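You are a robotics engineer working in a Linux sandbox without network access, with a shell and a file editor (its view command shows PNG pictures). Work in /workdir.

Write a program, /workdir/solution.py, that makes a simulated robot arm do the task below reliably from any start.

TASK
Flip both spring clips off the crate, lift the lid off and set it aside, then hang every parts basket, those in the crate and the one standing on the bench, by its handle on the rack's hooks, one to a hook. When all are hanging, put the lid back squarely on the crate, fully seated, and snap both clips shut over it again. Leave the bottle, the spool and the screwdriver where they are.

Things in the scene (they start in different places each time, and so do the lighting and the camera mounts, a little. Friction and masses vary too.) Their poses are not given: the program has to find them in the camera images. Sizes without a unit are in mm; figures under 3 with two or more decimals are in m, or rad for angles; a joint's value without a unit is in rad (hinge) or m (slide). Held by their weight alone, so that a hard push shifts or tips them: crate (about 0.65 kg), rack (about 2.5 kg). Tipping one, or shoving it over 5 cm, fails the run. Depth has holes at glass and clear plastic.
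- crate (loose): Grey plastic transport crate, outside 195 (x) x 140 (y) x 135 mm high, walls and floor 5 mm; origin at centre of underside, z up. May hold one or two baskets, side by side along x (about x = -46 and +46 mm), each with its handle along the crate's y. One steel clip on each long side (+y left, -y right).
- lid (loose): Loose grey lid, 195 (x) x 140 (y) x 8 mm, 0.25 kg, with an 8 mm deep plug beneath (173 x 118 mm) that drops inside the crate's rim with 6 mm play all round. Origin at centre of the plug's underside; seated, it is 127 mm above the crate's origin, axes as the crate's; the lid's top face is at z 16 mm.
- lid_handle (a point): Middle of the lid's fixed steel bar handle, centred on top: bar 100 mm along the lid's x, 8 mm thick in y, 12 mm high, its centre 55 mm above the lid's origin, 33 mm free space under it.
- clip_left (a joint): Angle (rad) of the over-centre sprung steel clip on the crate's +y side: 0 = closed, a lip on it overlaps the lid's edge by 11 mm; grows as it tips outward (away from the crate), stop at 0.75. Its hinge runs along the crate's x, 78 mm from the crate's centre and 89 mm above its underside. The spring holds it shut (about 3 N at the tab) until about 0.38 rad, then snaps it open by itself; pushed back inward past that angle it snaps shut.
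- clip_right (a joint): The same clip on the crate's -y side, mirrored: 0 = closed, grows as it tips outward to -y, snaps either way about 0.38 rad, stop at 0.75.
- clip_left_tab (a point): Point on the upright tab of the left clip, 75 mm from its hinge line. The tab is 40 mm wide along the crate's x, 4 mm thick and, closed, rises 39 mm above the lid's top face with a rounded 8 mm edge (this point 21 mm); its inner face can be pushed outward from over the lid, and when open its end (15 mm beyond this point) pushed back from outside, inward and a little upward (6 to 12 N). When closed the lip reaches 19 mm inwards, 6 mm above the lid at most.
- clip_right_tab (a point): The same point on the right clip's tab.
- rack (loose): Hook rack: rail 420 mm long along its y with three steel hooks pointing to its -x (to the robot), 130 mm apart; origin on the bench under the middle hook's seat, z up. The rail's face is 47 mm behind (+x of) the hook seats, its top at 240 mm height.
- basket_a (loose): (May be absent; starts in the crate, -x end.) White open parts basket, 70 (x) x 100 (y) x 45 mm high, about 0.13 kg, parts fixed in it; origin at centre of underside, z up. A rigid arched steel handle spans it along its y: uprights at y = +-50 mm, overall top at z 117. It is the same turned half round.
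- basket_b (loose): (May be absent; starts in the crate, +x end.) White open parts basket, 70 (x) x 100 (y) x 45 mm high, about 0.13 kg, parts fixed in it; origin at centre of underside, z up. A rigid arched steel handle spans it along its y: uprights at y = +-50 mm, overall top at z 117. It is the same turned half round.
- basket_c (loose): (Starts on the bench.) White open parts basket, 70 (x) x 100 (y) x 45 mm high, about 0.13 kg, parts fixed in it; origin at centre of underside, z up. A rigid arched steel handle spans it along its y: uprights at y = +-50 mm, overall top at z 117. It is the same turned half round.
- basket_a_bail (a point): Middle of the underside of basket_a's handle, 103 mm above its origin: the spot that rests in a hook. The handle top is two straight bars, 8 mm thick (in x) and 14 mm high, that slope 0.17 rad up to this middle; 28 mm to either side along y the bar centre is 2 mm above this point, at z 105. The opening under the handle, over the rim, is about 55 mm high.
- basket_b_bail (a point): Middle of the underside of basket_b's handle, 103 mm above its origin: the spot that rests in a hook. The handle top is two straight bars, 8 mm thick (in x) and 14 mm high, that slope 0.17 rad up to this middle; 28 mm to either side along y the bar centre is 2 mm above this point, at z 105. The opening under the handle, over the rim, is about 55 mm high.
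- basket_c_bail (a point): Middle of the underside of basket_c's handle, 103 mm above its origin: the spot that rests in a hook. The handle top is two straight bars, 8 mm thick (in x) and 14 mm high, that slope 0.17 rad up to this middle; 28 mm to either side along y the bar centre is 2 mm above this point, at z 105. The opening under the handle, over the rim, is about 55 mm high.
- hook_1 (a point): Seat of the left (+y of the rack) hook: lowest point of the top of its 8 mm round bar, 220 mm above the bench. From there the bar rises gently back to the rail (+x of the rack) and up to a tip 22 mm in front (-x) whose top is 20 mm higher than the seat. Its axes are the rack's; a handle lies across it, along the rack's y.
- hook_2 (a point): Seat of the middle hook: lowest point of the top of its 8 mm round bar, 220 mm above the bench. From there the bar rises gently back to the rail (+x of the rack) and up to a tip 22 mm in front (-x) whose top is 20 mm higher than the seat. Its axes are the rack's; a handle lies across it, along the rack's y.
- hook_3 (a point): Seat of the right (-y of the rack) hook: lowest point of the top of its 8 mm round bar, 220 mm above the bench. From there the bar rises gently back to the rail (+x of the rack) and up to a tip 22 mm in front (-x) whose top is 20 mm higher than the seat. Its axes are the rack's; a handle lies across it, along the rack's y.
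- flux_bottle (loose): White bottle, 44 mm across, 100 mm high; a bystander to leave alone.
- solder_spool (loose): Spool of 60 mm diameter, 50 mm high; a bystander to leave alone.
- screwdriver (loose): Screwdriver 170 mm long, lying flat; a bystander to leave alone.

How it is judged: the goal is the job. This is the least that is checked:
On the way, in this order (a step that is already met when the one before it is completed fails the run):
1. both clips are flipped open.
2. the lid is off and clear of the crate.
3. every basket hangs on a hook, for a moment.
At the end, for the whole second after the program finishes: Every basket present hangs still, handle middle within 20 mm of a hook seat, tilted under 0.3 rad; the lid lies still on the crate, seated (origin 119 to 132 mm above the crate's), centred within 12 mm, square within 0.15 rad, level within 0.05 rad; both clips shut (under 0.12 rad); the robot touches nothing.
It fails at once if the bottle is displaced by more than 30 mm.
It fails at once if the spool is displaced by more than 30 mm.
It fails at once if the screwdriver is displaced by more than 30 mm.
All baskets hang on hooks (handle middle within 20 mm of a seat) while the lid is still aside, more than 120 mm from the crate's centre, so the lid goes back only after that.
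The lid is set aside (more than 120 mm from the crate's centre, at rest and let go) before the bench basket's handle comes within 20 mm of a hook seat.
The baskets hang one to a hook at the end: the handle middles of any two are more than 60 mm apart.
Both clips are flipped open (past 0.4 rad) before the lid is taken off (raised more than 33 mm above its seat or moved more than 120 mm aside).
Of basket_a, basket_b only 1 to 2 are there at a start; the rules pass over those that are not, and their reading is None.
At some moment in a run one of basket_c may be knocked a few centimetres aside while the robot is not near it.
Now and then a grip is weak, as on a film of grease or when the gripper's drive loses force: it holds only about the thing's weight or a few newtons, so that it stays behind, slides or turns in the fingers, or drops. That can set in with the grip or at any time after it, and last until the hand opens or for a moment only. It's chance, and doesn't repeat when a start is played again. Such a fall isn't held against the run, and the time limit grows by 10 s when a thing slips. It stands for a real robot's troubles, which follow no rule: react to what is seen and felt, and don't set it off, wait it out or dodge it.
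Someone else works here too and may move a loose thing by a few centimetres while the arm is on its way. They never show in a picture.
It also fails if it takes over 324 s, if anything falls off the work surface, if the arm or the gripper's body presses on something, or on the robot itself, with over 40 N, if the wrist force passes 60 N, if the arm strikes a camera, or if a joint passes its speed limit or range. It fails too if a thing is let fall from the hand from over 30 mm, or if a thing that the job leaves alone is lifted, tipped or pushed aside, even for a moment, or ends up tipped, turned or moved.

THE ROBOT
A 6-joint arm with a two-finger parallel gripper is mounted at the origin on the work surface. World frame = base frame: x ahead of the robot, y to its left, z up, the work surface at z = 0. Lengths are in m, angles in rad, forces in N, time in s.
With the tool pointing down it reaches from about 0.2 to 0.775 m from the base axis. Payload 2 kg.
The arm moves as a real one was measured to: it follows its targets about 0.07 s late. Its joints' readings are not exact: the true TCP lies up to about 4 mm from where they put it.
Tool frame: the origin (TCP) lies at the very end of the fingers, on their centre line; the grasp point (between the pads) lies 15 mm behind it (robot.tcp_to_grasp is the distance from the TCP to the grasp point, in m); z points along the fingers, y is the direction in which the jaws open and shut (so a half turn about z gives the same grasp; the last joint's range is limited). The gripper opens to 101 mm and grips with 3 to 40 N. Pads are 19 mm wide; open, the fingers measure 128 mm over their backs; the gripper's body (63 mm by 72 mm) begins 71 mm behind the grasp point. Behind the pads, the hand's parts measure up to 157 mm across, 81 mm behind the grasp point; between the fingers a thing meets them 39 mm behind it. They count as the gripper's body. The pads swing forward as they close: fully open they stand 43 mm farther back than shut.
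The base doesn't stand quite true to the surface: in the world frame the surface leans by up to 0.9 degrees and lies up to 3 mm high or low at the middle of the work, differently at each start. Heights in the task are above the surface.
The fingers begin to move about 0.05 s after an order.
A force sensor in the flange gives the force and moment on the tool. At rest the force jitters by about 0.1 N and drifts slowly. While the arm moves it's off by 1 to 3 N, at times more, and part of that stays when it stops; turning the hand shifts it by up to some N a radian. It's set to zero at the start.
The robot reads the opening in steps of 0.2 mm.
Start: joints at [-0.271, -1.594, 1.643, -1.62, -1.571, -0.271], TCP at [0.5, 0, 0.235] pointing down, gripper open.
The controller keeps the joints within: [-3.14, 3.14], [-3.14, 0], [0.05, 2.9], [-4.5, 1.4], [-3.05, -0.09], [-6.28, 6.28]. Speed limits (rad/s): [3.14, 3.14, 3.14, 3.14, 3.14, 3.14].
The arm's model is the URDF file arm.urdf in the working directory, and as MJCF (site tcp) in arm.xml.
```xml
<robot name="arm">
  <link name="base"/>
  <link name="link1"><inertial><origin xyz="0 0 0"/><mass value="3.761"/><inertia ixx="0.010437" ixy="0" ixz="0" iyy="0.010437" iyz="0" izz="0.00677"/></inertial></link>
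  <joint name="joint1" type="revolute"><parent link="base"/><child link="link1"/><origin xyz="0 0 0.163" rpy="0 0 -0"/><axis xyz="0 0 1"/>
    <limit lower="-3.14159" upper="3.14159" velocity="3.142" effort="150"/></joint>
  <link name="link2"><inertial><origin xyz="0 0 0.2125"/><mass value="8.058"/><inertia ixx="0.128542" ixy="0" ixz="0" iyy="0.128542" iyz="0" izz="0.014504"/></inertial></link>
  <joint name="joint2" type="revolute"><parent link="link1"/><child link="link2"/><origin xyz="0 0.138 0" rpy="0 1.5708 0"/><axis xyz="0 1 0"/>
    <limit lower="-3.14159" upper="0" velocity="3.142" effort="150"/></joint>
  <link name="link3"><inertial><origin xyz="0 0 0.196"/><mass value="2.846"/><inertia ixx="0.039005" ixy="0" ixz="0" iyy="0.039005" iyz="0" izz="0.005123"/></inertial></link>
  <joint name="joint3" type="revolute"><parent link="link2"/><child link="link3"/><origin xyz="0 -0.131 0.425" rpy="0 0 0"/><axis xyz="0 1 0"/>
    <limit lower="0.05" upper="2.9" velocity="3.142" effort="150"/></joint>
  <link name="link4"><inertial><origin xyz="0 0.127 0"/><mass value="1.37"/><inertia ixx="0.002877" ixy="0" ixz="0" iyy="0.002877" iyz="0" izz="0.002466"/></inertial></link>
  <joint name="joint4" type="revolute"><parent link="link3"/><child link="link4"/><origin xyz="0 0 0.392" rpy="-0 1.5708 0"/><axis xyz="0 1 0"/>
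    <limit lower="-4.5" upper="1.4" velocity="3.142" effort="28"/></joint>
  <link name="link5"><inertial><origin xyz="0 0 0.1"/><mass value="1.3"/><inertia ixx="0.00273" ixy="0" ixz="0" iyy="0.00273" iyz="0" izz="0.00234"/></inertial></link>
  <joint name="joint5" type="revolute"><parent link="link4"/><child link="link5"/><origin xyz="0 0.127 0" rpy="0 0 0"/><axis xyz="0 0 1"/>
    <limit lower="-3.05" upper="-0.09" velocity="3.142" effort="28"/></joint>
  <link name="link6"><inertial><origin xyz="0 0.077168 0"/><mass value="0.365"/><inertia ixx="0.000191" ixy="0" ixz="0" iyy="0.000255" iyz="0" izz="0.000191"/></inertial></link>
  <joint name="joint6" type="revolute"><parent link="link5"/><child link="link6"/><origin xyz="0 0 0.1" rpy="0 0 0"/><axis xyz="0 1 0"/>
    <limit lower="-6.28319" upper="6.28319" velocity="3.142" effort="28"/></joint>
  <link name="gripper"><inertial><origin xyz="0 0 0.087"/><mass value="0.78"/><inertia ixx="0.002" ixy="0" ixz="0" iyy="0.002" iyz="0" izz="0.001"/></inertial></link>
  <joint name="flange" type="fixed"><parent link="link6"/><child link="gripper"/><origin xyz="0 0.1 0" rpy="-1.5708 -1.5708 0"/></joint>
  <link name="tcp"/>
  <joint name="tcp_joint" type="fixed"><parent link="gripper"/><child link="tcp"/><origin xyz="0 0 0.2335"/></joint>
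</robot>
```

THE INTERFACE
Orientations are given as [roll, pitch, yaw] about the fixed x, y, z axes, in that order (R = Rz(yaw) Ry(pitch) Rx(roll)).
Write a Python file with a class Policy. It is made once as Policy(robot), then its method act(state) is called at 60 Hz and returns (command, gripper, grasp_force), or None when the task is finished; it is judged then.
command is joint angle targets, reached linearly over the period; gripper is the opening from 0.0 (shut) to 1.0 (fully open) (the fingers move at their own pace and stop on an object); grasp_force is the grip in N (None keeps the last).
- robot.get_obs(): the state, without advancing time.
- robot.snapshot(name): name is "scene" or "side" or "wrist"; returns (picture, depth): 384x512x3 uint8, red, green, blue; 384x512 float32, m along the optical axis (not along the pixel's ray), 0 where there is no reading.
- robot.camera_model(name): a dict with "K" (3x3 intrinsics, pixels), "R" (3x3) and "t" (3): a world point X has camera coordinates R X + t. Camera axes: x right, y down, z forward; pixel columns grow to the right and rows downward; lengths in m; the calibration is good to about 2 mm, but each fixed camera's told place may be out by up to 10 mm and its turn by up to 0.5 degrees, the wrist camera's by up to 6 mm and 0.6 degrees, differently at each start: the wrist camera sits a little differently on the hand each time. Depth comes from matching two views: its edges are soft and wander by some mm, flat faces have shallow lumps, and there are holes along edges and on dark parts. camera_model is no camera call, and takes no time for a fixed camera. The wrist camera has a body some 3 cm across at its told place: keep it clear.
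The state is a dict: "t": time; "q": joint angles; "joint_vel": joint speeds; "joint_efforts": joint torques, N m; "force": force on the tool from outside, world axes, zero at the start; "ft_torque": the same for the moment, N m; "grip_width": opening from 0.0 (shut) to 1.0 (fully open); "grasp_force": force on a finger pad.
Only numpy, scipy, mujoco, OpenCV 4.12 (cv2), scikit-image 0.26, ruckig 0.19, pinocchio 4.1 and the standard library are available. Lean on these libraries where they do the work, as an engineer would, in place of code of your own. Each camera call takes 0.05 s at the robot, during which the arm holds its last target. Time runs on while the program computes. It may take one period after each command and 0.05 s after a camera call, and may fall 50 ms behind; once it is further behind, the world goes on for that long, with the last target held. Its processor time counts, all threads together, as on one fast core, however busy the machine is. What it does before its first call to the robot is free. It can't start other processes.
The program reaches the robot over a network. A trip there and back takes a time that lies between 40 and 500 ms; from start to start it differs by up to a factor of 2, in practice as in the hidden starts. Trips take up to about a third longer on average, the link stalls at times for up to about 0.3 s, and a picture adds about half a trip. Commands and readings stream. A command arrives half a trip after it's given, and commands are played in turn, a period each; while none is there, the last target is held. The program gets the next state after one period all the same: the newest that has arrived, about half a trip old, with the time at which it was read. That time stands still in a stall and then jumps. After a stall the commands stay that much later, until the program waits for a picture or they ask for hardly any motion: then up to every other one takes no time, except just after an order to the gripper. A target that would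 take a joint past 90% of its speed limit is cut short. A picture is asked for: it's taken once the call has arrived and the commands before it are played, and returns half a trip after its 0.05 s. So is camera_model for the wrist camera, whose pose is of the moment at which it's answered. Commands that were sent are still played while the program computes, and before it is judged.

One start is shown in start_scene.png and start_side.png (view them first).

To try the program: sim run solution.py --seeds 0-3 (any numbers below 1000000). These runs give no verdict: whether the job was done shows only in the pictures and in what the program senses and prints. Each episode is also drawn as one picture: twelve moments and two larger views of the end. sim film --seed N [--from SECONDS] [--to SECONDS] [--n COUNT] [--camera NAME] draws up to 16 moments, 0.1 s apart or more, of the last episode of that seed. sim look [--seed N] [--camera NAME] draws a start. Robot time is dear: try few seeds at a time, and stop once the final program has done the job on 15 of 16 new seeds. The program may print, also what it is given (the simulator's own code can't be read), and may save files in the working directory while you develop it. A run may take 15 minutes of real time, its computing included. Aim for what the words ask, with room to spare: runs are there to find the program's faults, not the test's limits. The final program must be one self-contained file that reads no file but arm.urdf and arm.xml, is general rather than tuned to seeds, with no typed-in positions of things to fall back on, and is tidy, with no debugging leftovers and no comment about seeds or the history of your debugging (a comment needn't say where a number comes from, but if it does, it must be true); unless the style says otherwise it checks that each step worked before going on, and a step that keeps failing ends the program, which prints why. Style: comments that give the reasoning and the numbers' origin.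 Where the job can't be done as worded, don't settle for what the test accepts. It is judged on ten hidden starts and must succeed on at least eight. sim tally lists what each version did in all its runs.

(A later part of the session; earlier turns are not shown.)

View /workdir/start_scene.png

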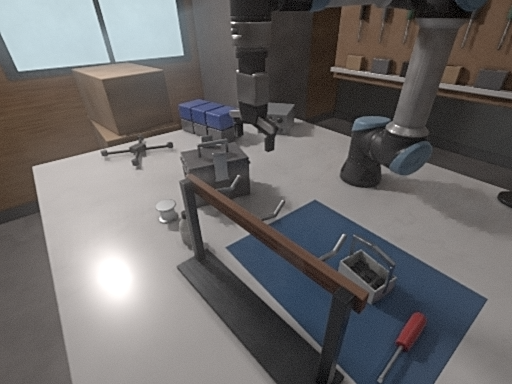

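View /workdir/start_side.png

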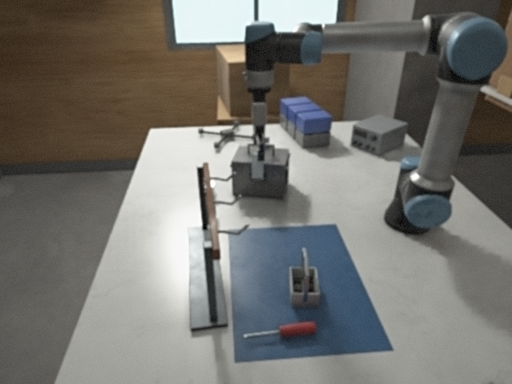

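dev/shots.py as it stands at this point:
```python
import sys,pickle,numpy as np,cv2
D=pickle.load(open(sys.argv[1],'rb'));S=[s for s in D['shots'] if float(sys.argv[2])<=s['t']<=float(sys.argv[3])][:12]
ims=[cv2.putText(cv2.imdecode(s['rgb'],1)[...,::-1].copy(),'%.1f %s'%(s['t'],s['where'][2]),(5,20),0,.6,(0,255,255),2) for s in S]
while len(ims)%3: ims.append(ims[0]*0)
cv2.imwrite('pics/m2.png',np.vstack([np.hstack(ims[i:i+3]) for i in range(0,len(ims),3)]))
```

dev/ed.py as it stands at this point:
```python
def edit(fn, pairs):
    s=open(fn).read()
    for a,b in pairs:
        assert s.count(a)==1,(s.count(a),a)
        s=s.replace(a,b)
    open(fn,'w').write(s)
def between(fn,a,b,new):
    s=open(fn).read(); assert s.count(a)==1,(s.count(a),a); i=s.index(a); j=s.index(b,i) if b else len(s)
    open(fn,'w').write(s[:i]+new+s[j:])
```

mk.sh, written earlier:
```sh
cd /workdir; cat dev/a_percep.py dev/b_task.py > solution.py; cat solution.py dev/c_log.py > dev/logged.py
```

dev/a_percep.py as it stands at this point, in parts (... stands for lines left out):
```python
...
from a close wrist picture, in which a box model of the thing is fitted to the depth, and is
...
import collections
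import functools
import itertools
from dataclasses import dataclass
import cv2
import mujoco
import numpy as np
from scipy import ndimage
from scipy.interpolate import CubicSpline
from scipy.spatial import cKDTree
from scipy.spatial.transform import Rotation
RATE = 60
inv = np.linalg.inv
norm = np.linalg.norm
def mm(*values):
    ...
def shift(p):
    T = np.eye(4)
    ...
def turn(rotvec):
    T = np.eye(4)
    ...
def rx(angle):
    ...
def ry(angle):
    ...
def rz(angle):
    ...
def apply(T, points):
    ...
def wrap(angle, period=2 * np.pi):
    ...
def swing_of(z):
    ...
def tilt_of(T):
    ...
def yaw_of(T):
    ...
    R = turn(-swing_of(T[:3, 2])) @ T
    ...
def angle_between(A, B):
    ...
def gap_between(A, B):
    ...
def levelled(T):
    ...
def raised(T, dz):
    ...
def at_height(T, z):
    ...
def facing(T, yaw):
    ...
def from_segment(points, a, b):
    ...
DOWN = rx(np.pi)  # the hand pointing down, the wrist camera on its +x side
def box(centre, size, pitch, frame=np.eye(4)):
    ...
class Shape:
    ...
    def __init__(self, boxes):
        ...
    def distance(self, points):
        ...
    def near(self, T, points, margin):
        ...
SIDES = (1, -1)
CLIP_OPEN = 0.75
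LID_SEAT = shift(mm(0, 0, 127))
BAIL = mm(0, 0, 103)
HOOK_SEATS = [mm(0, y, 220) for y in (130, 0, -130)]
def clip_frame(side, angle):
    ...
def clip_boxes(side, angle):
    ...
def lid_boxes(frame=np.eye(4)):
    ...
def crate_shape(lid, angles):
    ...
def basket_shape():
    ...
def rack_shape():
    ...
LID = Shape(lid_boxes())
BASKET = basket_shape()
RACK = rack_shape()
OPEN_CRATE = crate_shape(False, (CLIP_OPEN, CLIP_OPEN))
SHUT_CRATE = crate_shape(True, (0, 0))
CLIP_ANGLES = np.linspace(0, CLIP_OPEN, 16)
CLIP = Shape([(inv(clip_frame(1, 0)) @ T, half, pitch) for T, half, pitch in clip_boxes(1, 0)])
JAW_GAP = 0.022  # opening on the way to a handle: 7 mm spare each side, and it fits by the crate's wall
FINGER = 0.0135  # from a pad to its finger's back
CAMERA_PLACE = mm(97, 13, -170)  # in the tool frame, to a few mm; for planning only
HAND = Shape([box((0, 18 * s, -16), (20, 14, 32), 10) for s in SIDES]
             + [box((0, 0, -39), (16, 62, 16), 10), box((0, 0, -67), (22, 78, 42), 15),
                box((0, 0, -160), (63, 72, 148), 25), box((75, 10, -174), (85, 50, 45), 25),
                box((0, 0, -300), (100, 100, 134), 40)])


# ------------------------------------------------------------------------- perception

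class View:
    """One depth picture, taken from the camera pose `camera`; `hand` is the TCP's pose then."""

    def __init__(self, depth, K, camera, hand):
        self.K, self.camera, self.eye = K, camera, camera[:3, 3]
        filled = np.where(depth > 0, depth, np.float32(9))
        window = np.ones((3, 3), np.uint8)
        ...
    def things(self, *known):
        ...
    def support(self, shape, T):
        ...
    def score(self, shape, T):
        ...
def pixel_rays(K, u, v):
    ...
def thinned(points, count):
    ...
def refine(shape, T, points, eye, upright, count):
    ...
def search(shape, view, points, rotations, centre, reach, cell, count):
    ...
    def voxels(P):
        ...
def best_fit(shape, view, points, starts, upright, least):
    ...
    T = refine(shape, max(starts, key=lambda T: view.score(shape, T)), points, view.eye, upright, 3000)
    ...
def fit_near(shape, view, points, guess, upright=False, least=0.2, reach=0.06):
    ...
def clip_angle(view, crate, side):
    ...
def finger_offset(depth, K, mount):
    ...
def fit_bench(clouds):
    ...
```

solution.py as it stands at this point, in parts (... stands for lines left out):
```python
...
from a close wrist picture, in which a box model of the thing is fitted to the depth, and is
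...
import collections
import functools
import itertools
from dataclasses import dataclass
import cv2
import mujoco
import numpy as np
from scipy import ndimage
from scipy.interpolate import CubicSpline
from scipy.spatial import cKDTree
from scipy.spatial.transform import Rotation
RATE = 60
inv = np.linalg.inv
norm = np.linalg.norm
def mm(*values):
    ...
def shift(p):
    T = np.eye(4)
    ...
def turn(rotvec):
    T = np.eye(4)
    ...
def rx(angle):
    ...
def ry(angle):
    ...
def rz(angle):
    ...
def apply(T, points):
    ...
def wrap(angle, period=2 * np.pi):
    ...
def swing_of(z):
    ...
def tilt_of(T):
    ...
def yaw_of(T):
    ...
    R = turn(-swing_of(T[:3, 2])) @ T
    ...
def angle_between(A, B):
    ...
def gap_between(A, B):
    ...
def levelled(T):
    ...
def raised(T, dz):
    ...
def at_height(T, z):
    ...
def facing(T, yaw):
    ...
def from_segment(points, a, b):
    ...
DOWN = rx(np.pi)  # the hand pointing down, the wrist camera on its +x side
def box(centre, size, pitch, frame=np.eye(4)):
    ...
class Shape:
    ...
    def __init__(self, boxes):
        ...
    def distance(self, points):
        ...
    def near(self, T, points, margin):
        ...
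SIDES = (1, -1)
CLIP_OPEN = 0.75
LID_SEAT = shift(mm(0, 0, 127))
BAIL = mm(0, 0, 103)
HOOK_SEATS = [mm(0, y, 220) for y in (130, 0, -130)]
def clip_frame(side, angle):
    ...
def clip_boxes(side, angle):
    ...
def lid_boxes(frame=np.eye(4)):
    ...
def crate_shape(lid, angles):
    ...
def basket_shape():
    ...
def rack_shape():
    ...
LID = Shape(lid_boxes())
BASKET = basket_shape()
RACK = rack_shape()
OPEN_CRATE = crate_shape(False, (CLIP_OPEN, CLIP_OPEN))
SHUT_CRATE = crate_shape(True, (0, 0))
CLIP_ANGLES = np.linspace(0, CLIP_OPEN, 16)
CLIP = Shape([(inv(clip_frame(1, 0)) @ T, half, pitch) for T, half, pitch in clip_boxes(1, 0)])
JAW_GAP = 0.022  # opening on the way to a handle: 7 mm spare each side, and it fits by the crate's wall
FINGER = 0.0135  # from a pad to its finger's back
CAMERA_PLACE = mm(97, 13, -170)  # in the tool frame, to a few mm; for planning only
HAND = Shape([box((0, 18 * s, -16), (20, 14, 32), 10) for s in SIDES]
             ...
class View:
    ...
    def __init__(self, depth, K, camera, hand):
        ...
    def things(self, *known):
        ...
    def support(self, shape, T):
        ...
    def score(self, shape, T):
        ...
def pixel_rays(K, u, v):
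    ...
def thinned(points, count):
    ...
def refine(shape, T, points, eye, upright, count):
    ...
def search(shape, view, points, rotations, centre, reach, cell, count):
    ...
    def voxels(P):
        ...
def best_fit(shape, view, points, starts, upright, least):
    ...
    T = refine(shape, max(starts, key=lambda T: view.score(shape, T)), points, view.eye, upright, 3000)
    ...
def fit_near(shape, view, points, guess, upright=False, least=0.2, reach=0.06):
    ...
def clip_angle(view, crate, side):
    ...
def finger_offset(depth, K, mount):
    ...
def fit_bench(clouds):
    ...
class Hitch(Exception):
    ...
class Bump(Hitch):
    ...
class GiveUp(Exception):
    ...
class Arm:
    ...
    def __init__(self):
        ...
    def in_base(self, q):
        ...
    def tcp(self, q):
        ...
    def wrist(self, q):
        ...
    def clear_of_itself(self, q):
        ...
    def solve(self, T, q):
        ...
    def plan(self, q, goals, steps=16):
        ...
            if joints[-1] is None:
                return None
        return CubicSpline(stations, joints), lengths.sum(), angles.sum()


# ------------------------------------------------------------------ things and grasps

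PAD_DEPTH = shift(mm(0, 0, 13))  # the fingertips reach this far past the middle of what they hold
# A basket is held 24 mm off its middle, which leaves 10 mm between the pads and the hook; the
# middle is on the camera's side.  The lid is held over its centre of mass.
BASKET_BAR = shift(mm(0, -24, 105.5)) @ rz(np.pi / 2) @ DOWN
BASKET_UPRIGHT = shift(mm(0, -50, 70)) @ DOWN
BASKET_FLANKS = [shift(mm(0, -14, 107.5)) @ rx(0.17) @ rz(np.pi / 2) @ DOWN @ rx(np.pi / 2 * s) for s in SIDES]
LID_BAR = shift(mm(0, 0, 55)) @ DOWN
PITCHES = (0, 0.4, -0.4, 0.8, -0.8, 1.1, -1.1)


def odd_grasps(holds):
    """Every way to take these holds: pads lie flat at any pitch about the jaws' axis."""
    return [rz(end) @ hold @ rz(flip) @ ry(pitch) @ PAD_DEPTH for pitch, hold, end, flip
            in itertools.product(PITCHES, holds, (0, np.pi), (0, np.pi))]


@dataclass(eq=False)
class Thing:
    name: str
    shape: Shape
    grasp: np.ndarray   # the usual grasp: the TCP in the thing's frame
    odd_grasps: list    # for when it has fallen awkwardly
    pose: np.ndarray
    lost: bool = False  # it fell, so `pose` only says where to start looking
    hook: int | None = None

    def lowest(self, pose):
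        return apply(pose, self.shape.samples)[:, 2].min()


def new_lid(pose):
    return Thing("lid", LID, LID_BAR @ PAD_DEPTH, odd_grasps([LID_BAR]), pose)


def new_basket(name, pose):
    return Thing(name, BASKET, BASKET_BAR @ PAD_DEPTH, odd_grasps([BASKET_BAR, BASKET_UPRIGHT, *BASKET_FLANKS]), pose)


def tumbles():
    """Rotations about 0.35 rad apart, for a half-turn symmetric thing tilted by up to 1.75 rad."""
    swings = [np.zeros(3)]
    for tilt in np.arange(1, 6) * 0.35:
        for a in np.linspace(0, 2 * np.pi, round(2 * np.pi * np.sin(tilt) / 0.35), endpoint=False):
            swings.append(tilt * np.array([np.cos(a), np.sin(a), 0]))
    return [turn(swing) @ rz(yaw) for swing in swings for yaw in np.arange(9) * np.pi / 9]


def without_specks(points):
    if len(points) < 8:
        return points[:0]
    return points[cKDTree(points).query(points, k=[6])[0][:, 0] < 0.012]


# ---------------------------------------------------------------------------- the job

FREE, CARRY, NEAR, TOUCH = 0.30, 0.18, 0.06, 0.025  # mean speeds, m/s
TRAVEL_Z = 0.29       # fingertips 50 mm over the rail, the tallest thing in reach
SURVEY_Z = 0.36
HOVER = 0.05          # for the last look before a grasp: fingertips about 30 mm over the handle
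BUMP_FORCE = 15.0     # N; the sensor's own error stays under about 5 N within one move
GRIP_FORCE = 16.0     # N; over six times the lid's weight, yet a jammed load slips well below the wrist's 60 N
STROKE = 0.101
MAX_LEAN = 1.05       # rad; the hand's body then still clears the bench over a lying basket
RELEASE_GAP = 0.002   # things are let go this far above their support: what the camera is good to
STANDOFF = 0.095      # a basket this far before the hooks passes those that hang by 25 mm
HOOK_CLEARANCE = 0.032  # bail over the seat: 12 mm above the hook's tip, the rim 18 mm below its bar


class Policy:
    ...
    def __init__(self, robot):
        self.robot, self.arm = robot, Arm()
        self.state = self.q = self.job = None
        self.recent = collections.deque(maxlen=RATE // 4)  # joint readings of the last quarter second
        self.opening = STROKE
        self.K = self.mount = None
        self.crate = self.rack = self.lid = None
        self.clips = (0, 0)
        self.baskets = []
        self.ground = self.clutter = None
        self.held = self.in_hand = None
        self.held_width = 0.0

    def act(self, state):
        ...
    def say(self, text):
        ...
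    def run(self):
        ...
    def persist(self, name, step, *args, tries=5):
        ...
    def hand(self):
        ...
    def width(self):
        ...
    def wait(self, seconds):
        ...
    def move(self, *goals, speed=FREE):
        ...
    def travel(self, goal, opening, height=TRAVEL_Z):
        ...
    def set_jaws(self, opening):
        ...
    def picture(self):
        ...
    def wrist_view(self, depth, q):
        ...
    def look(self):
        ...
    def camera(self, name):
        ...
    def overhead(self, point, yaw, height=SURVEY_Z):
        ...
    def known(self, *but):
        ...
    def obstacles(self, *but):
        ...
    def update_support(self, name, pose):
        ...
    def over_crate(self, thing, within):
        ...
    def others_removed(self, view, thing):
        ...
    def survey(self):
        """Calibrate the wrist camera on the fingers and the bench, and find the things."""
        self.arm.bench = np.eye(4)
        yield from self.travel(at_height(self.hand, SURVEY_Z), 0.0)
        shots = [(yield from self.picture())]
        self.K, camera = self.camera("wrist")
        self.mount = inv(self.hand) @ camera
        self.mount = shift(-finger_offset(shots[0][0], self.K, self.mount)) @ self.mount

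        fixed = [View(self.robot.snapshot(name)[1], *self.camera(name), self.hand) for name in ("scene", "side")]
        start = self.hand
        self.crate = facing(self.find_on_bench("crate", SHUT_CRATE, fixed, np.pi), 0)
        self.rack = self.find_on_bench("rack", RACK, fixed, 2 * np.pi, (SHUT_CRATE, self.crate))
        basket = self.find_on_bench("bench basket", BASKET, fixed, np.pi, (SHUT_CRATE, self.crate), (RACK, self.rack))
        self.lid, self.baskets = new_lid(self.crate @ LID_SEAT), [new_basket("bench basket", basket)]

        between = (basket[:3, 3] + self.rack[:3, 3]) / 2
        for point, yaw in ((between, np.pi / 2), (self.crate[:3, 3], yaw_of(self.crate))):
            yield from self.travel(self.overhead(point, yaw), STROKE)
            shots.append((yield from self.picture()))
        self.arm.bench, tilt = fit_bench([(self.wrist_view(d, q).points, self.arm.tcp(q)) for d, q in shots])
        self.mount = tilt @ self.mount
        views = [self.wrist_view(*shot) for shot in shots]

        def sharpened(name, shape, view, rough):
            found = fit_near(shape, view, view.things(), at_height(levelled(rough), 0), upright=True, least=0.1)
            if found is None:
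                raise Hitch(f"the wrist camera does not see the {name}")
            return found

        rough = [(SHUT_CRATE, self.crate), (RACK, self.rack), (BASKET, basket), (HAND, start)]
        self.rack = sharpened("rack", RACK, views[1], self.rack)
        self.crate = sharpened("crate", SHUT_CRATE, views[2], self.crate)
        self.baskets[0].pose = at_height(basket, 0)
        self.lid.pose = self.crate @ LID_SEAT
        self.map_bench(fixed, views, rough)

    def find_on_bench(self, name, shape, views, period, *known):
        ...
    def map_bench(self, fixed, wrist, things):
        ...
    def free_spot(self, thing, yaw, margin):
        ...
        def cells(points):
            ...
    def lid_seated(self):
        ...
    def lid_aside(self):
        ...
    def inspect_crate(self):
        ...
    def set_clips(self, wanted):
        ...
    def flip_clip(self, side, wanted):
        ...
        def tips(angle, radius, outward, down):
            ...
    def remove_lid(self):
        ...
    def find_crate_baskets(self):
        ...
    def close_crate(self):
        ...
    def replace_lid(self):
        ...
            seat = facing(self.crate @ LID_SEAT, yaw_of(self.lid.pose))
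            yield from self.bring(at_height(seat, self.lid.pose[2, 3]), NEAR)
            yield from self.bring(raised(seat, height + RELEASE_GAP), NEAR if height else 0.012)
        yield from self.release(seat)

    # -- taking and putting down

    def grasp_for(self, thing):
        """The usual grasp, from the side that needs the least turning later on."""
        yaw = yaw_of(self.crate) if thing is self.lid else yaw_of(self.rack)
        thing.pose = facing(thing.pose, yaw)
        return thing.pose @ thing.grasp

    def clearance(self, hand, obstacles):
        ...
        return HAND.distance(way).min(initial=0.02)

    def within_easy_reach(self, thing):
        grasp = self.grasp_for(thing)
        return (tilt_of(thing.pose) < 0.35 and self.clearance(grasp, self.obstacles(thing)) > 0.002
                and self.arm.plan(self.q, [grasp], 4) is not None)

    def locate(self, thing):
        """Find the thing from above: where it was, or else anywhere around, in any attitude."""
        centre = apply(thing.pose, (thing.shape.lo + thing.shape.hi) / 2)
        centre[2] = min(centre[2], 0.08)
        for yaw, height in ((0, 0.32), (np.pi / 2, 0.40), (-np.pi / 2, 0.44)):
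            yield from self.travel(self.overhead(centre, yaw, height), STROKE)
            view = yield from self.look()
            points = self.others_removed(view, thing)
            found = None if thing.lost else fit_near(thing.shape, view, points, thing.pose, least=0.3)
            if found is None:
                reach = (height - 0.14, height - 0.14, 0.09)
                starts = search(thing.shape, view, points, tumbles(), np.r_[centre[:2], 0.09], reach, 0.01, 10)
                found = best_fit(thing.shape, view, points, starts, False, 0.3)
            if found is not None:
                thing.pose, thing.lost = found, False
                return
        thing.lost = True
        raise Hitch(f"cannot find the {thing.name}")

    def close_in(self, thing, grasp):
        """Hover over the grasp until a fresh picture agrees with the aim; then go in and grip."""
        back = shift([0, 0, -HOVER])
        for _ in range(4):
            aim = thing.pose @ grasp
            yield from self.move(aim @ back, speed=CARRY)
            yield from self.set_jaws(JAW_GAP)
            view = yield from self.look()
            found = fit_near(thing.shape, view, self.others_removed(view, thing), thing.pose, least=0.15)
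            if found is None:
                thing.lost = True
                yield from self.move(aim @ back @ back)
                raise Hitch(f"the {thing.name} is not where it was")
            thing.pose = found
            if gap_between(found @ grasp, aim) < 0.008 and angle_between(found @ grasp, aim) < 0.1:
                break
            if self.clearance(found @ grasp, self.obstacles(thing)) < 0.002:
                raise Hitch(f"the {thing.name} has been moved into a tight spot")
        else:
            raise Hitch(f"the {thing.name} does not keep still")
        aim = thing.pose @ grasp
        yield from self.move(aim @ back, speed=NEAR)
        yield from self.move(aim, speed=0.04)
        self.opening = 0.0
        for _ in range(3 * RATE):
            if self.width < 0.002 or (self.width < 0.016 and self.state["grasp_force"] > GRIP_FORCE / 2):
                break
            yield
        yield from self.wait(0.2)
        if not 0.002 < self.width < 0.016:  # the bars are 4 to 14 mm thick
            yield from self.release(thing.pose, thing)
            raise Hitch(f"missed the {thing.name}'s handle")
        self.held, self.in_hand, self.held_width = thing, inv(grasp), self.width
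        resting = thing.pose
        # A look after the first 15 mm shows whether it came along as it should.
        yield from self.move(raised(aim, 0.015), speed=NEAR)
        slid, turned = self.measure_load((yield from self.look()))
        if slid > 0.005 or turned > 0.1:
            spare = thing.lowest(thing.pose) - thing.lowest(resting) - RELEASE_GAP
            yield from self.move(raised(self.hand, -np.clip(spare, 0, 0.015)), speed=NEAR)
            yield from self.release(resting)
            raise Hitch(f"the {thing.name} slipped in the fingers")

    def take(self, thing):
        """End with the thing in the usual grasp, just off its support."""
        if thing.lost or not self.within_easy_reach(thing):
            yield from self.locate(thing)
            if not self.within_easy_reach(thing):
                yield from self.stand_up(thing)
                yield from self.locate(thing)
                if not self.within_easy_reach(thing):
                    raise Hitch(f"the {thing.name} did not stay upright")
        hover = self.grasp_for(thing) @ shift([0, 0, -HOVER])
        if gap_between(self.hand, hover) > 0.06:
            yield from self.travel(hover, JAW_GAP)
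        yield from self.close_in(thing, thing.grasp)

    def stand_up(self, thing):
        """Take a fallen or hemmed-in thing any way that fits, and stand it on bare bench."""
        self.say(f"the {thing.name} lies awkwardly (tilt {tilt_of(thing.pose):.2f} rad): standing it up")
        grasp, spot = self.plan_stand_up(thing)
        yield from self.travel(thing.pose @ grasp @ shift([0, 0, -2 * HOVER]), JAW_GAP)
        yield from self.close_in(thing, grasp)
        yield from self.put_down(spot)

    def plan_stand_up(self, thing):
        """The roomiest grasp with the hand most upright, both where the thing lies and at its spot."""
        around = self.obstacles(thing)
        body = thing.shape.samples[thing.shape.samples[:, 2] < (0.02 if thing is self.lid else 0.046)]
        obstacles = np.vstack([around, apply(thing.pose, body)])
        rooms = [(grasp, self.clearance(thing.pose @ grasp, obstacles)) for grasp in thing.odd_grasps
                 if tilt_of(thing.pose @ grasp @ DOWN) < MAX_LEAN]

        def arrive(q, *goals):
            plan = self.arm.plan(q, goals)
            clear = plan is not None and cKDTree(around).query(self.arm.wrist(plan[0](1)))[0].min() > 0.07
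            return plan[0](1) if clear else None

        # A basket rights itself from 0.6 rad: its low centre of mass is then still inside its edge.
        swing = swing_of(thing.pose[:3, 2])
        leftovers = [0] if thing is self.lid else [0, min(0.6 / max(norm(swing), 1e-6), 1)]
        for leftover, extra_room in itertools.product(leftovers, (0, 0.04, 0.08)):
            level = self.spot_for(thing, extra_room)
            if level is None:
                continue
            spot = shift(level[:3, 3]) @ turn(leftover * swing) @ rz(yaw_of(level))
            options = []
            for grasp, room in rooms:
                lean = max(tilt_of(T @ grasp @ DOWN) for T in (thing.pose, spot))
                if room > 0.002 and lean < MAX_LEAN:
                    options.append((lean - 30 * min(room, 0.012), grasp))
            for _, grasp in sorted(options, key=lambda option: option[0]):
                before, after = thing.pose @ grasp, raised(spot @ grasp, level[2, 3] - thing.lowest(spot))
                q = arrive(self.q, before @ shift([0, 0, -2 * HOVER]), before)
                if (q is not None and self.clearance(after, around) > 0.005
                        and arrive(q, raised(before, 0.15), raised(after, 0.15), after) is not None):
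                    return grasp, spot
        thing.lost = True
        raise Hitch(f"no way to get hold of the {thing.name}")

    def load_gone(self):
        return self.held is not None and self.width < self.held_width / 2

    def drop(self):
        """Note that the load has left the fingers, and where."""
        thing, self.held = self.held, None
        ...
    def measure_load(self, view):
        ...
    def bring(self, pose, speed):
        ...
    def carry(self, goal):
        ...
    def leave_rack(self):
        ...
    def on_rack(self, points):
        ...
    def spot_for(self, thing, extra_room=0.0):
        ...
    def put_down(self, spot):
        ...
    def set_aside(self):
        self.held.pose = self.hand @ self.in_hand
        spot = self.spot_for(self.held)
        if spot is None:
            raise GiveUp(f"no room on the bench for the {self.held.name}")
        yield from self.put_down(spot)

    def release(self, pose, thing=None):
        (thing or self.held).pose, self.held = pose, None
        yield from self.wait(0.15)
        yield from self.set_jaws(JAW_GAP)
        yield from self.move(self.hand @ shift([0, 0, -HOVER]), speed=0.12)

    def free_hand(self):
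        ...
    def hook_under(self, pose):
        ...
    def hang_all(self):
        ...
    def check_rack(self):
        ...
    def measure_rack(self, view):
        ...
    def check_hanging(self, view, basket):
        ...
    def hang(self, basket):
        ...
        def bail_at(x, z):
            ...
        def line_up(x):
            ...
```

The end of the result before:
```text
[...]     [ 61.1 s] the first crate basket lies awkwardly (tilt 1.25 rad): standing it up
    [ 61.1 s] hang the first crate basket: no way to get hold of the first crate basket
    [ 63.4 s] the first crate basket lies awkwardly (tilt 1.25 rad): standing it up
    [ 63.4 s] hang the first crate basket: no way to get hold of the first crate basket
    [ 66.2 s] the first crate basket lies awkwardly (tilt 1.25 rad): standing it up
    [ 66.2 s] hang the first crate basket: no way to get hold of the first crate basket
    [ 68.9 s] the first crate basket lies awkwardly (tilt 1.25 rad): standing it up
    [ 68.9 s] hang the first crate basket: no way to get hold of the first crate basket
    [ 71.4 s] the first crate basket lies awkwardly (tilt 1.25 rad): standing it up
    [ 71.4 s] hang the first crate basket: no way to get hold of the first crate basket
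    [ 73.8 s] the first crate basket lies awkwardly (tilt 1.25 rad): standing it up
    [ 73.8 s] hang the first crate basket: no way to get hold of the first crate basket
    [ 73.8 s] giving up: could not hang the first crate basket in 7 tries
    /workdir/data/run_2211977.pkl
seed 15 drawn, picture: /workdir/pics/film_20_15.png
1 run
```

```bash
cd /workdir; python dev/shots.py data/run_2210923.pkl 62 70; cp pics/m2.png pics/m.png; python dev/shots.py data/run_2211977.pkl 54 64; python -c "
import cv2,numpy as np
cv2.imwrite('pics/m.png',np.vstack([cv2.imread('pics/m.png'),cv2.imread('pics/m2.png')]))"; sim film --seed 11 --from 63.4 --to 65.5 --n 8 --camera side
```

View /workdir/pics/m.png

View /workdir/pics/film_19_11.png

```text
picture: /workdir/pics/part_2_11.png
```

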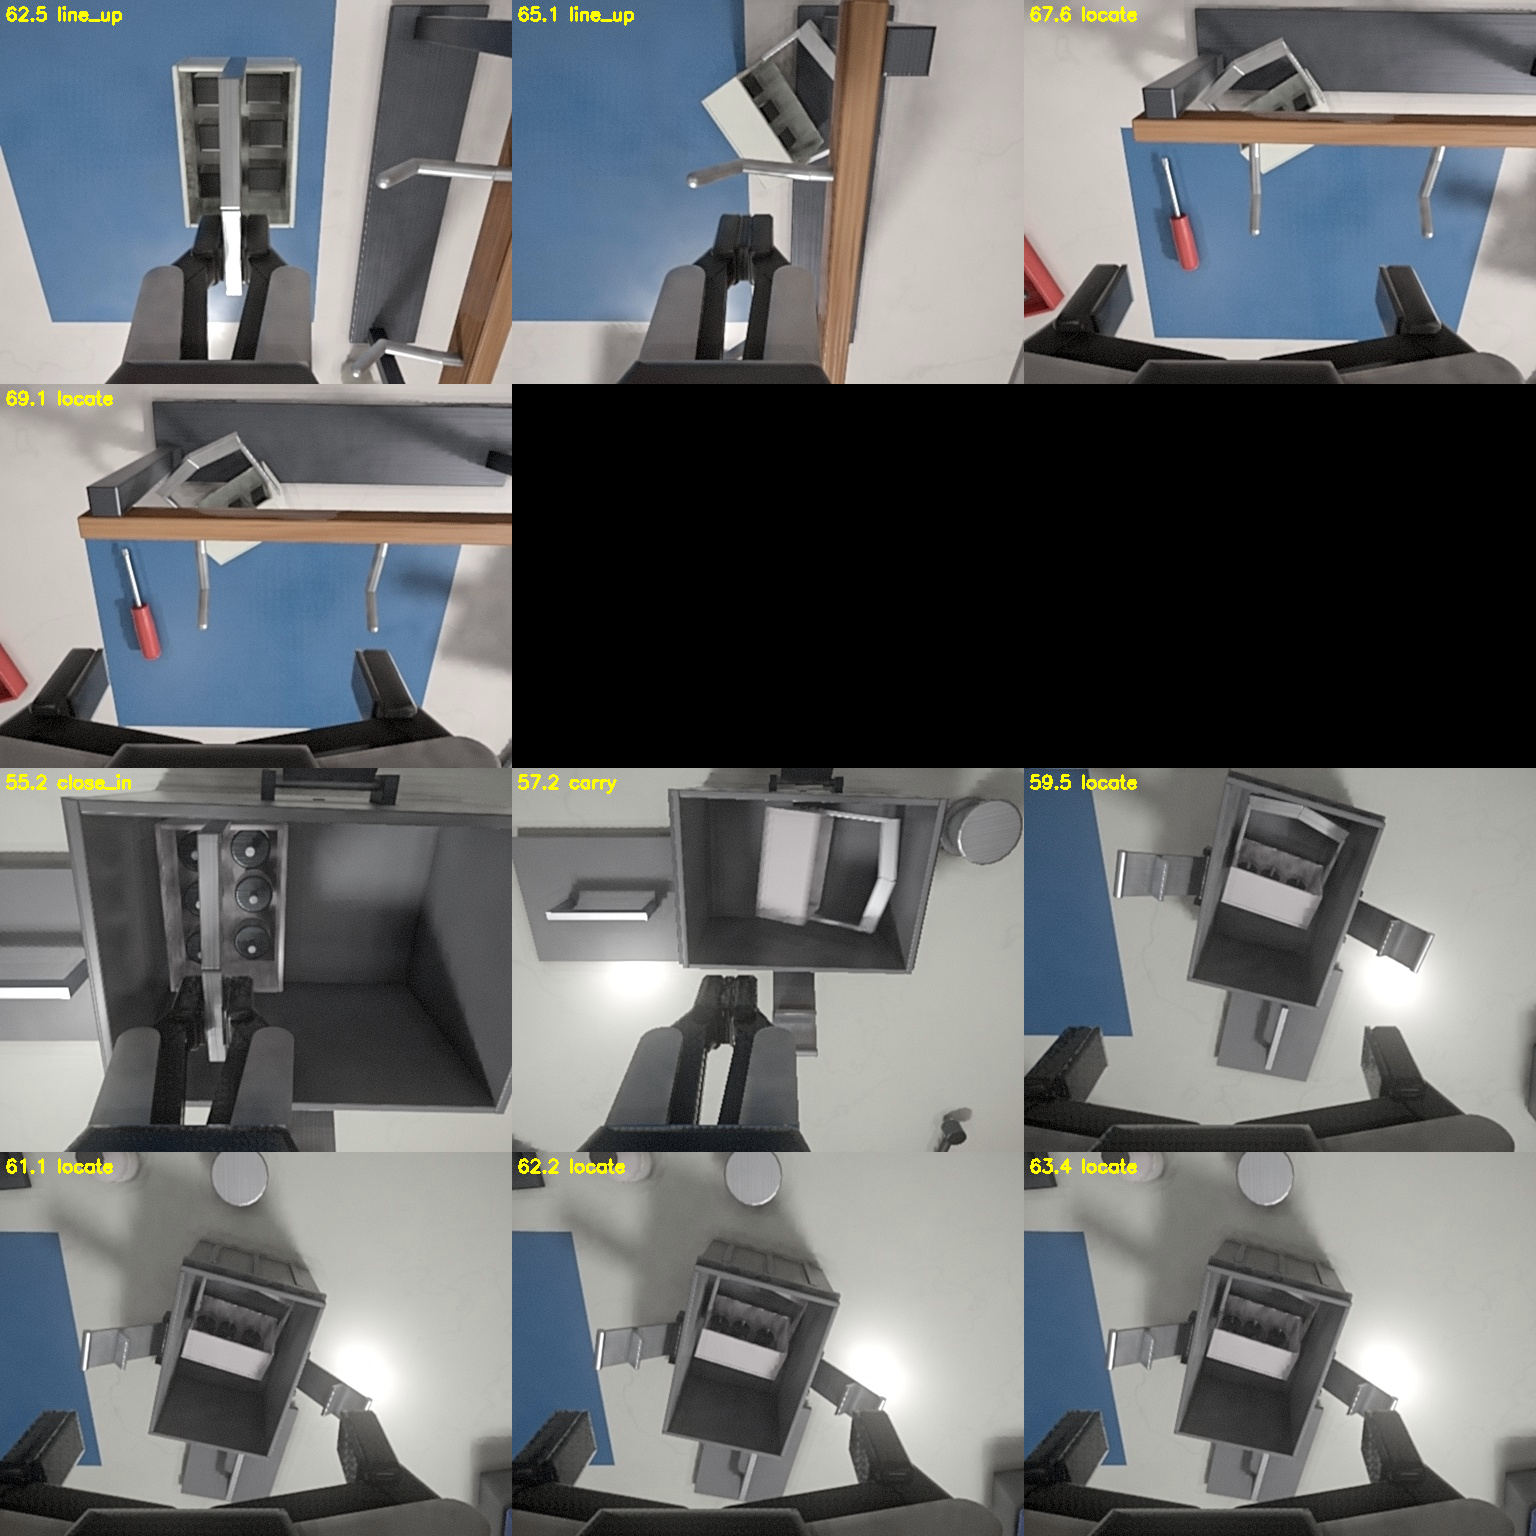

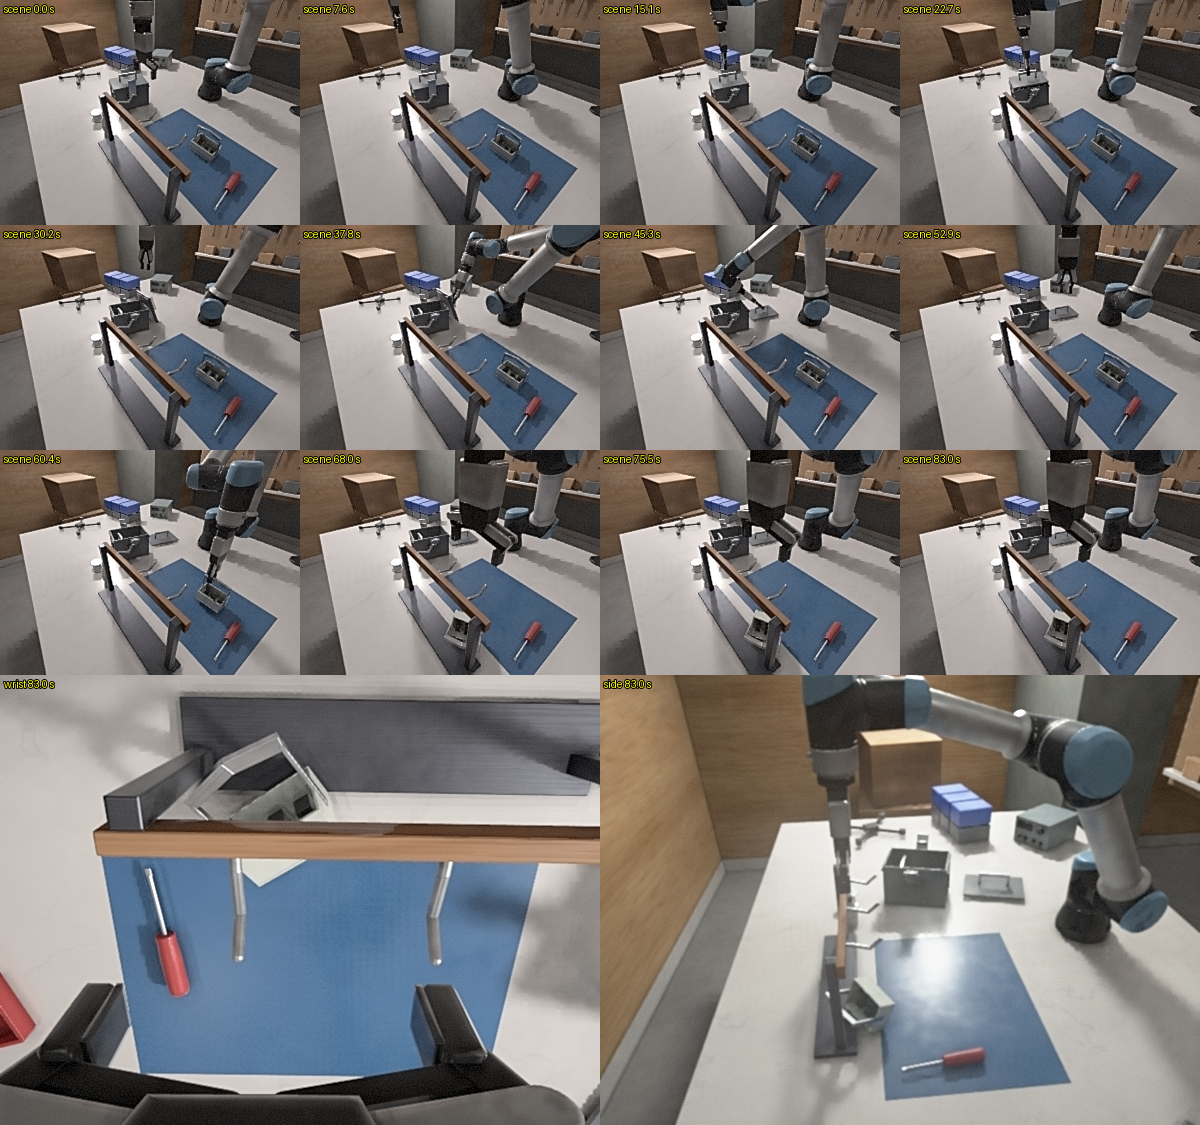

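```bash
cd /workdir; python - <<'E'
import sys; sys.path.insert(0,'dev')
from ed import *
between('dev/a_percep.py',"JAW_GAP =","\n\n# ------------------------------------------------------------------------- perception",'''STROKE = 0.101
FINGER = 0.0135  # from a pad to its finger's back
CAMERA_PLACE = mm(97, 13, -170)  # in the tool frame, to a few mm; for planning only


def pad_setback(opening):
    """How far behind the TCP the fingertips stand, as read off wrist depth (43 mm fully open)."""
    return np.interp(opening, mm(0, 30, 60, 101), mm(0, 3, 12, 43))


@functools.cache
def hand_shape(opening):
    gap, tip = 500 * opening, -1000 * pad_setback(opening)
    boxes = [box((0, 0, -75), (22, 2 * gap + 56, 42), 15), box((0, 0, -160), (63, 72, 148), 25),
             box((75, 10, -170), (85, 50, 45), 25), box((0, 0, -300), (100, 100, 134), 40)]
    for s in SIDES:
        boxes += [box((0, (gap + 7) * s, tip - 16), (20, 14, 32), 10),
                  box((0, (gap + 10) * s, tip - 38), (16, 20, 14), 10),
                  box((0, (gap + 14) * s, tip - 50), (22, 28, 12), 10)]
    return Shape(boxes)
''')
f='dev/b_task.py'
between(f,"PAD_DEPTH = ","def tumbles",'''PAD_DEPTH = shift(mm(0, 0, 13))  # the fingertips reach this far past the middle of what they hold


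@dataclass(eq=False)
class Grasp:
    pose: np.ndarray  # the TCP in the thing's frame
    width: float      # of what lies between the pads

    @property
    def opening(self):
        """On the way in: 7 mm spare each side of a handle, which still fits by the crate's wall."""
        return max(self.width, 0.008) + 0.014


def grasp_at(place, width, pitch=0.0):
    """Pads centred on the frame `place`; they lie flat on the part at any pitch about the jaws' axis."""
    return Grasp(place @ ry(pitch) @ PAD_DEPTH @ shift([0, 0, pad_setback(width)]), width)


def all_grasps(holds):
    return [grasp_at(rz(end) @ place @ rz(flip), width, pitch) for (place, width), end, flip, pitch
            in itertools.product(holds, (0, np.pi), (0, np.pi), np.linspace(-1.2, 1.2, 9))]


# A basket is held 24 mm off its middle, which leaves 10 mm between the pads and the hook; the
# middle is on the camera's side.  The lid is held over its centre of mass.
BASKET_BAR = (shift(mm(0, -24, 105.5)) @ rz(np.pi / 2) @ DOWN, 0.008)
LID_BAR = (shift(mm(0, 0, 55)) @ DOWN, 0.008)
# A fallen basket can also be taken by an upright, or by a long side between rim and floor.
BASKET_UPRIGHTS = [(shift(mm(0, -50, 72)) @ DOWN @ ry(pitch), 0.004) for pitch in (-0.45, 0.45)]
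BASKET_SIDES = [(shift(mm(28, y, 22.5)) @ ry(-np.pi / 2) @ rz(np.pi / 2), 0.045) for y in (-20, 0, 20)]


@dataclass(eq=False)
class Thing:
    name: str
    shape: Shape
    grasp: Grasp        # the usual one
    odd_grasps: list    # for when it has fallen awkwardly
    pose: np.ndarray
    lost: bool = False  # it fell, so `pose` only says where to start looking
    hook: int | None = None

    def lowest(self, pose):
        return apply(pose, self.shape.samples)[:, 2].min()


def new_lid(pose):
    return Thing("lid", LID, grasp_at(*LID_BAR), all_grasps([LID_BAR]), pose)


def new_basket(name, pose):
    return Thing(name, BASKET, grasp_at(*BASKET_BAR), all_grasps([BASKET_BAR, *BASKET_UPRIGHTS, *BASKET_SIDES]), pose)


''')
between(f,"    def grasp_for(","    def locate(",'''    def usual_grasp(self, thing):
        """The hand's pose for the usual grasp, from the side that needs the least turning later on."""
        thing.pose = facing(thing.pose, yaw_of(self.crate if thing is self.lid else self.rack))
        return thing.pose @ thing.grasp.pose

    def clearance(self, pose, grasp, obstacles):
        """Room around the hand that takes a thing at `pose`, and on its way in along its own axis."""
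        shape, hand = hand_shape(grasp.opening), pose @ grasp.pose
        if apply(hand, shape.samples)[:, 2].min() < 0.006:
            return 0.0
        local = apply(inv(hand), obstacles)
        local = local[np.all((local > shape.lo - [0.02, 0.02, 0.1]) & (local < shape.hi + 0.02), axis=1)]
        room = 0.02
        for back in (0, 0.02, 0.045, 0.07, 0.1):
            room = shape.distance(local + [0, 0, back]).min(initial=room)
            if room == 0:
                break
        return room

    def within_easy_reach(self, thing):
        hand = self.usual_grasp(thing)
        return (tilt_of(thing.pose) < 0.35 and self.clearance(thing.pose, thing.grasp, self.obstacles(thing)) > 0.002
                and self.arm.plan(self.q, [hand], 4) is not None)

''')
between(f,"    def close_in(","        resting = thing.pose",'''    def close_in(self, thing, grasp):
        """Hover over the grasp until a fresh picture agrees with the aim; then go in and grip."""
        back = shift([0, 0, -HOVER])
        for _ in range(4):
            aim = thing.pose @ grasp.pose
            yield from self.move(aim @ back, speed=CARRY)
            yield from self.set_jaws(grasp.opening)
            view = yield from self.look()
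            found = fit_near(thing.shape, view, self.others_removed(view, thing), thing.pose, least=0.15)
            if found is None:
                thing.lost = True
                yield from self.move(aim @ back @ back)
                raise Hitch(f"the {thing.name} is not where it was")
            thing.pose = found
            if gap_between(found @ grasp.pose, aim) < 0.008 and angle_between(found @ grasp.pose, aim) < 0.1:
                break
            if self.clearance(found, grasp, self.obstacles(thing)) < 0.002:
                raise Hitch(f"the {thing.name} has been moved into a tight spot")
        else:
            raise Hitch(f"the {thing.name} does not keep still")
        aim = thing.pose @ grasp.pose
        yield from self.move(aim @ back, speed=NEAR)
        yield from self.move(aim, speed=0.04)
        self.opening = 0.0
        for _ in range(2 * RATE):
            if self.width < grasp.width / 2 or self.state["grasp_force"] > GRIP_FORCE / 2:
                break
            yield
        yield from self.wait(0.3)
        self.held, self.grasp, self.in_hand = thing, grasp, inv(grasp.pose)
        if not grasp.width / 2 < self.width < grasp.width + 0.004:
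            yield from self.release(thing.pose)
            raise Hitch(f"the fingers did not close on the {thing.name}")
''')
between(f,"    def plan_stand_up(","    def load_gone",'''    def plan_stand_up(self, thing):
        """The roomiest grasp with the hand most upright, both where the thing lies and at its spot."""
        around = self.obstacles(thing)
        obstacles = np.vstack([around, apply(thing.pose, thing.shape.samples)])
        rooms = [(grasp, self.clearance(thing.pose, grasp, obstacles)) for grasp in thing.odd_grasps
                 if tilt_of(thing.pose @ grasp.pose @ DOWN) < MAX_LEAN]
        tree = cKDTree(around)

        def arrive(q, *goals):
            plan = self.arm.plan(q, goals)
            clear = plan is not None and tree.query(self.arm.wrist(plan[0](1)))[0].min() > 0.07
            return plan[0](1) if clear else None

        # A basket rights itself from 0.6 rad, as its low centre of mass is then inside its edge.
        # Failing that it is laid in the open as it is, where the next try has more grasps.
        swing = swing_of(thing.pose[:3, 2])
        leftovers = [0] if thing is self.lid else [0, min(0.6 / max(norm(swing), 1e-6), 1), 1]
        levels = [spot for extra in (0, 0.04, 0.08) if (spot := self.spot_for(thing, extra)) is not None]
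        for leftover, level in itertools.product(leftovers, levels):
            spot = shift(level[:3, 3]) @ turn(leftover * swing) @ rz(yaw_of(level))
            spot = raised(spot, level[2, 3] - thing.lowest(spot))
            options = []
            for grasp, room in rooms:
                lean = max(tilt_of(T @ grasp.pose @ DOWN) for T in (thing.pose, spot))
                if room > 0.002 and lean < MAX_LEAN:
                    options.append((lean - 60 * min(room, 0.006), grasp))
            for _, grasp in sorted(options, key=lambda option: option[0]):
                before, after = thing.pose @ grasp.pose, spot @ grasp.pose
                if self.clearance(spot, grasp, around) > 0.005:
                    q = arrive(self.q, before @ shift([0, 0, -2 * HOVER]), before)
                    if q is not None and arrive(q, raised(before, 0.15), raised(after, 0.15), after) is not None:
                        return grasp, spot
        thing.lost = True
        raise Hitch(f"no way to get hold of the {thing.name}")

''')
edit(f,[("STROKE = 0.101\n",""),("(HAND, start)","(hand_shape(0.0), start)"),
("        self.held = self.in_hand = None\n        self.held_width = 0.0\n","        self.held = self.grasp = self.in_hand = None  # the load, how it was taken, its pose in the hand\n"),
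("self.held_width / 2","self.grasp.width / 2"),
("self.grasp_for(thing) @","self.usual_grasp(thing) @"),("self.travel(hover, JAW_GAP)","self.travel(hover, thing.grasp.opening)"),
("thing.pose @ grasp @ shift([0, 0, -2 * HOVER]), JAW_GAP)","thing.pose @ grasp.pose @ shift([0, 0, -2 * HOVER]), grasp.opening)"),
("def release(self, pose, thing=None):\n        (thing or self.held).pose,","def release(self, pose):\n        self.held.pose,"),
("self.set_jaws(JAW_GAP)","self.set_jaws(self.grasp.opening)"),
])
E
sh dev/mk.sh; cat > dev/replay.py <<'E'
import sys,glob,pickle,time; sys.path[:0]=['.','dev']
from solution import *
np.set_printoptions(precision=3,suppress=True)
def restore(D,s):
    p=Policy(None);p.arm.bench=s['bench'];p.K,p.mount,p.crate,p.rack,p.clips=[s[k] for k in ('K','mount','crate','rack','clips')]
    p.q=s['q'];p.ground=D['ground'];p.clutter=D['clutter'];p.state=dict(t=s['t'])
    for n,(T,l) in s['things'].items():
        if n=='lid':p.lid=new_lid(T);p.lid.lost=l
        else: p.baskets.append(new_basket(n,T));p.baskets[-1].lost=l
    return p,p.wrist_view(s['d'].astype(np.float32)/1e4,s['q'])
if __name__=='__main__':
  for f in sys.argv[1:]:
    D=pickle.load(open(f,'rb'));p,v=restore(D,D['shots'][-1]);b=[b for b in p.baskets if b.lost][0];t=time.time()
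    print(b.pose, v.support(BASKET,b.pose))
    try: g,sp=p.plan_stand_up(b);print(g,sp,tilt_of(sp),tilt_of(b.pose@g.pose@DOWN))
    except Hitch as h: print(h)
    print(time.time()-t)
E
OMP_NUM_THREADS=1 python dev/replay.py data/run_*
```

```text
Traceback (most recent call last):
  File "/workdir/dev/replay.py", line 13, in <module>
    D=pickle.load(open(f,'rb'));p,v=restore(D,D['shots'][-1]);b=[b for b in p.baskets if b.lost][0];t=time.time()
                                                                ~~~~~~~~~~~~~~~~~~~~~~~~~~~~~~~~^^^
IndexError: list index out of range
```

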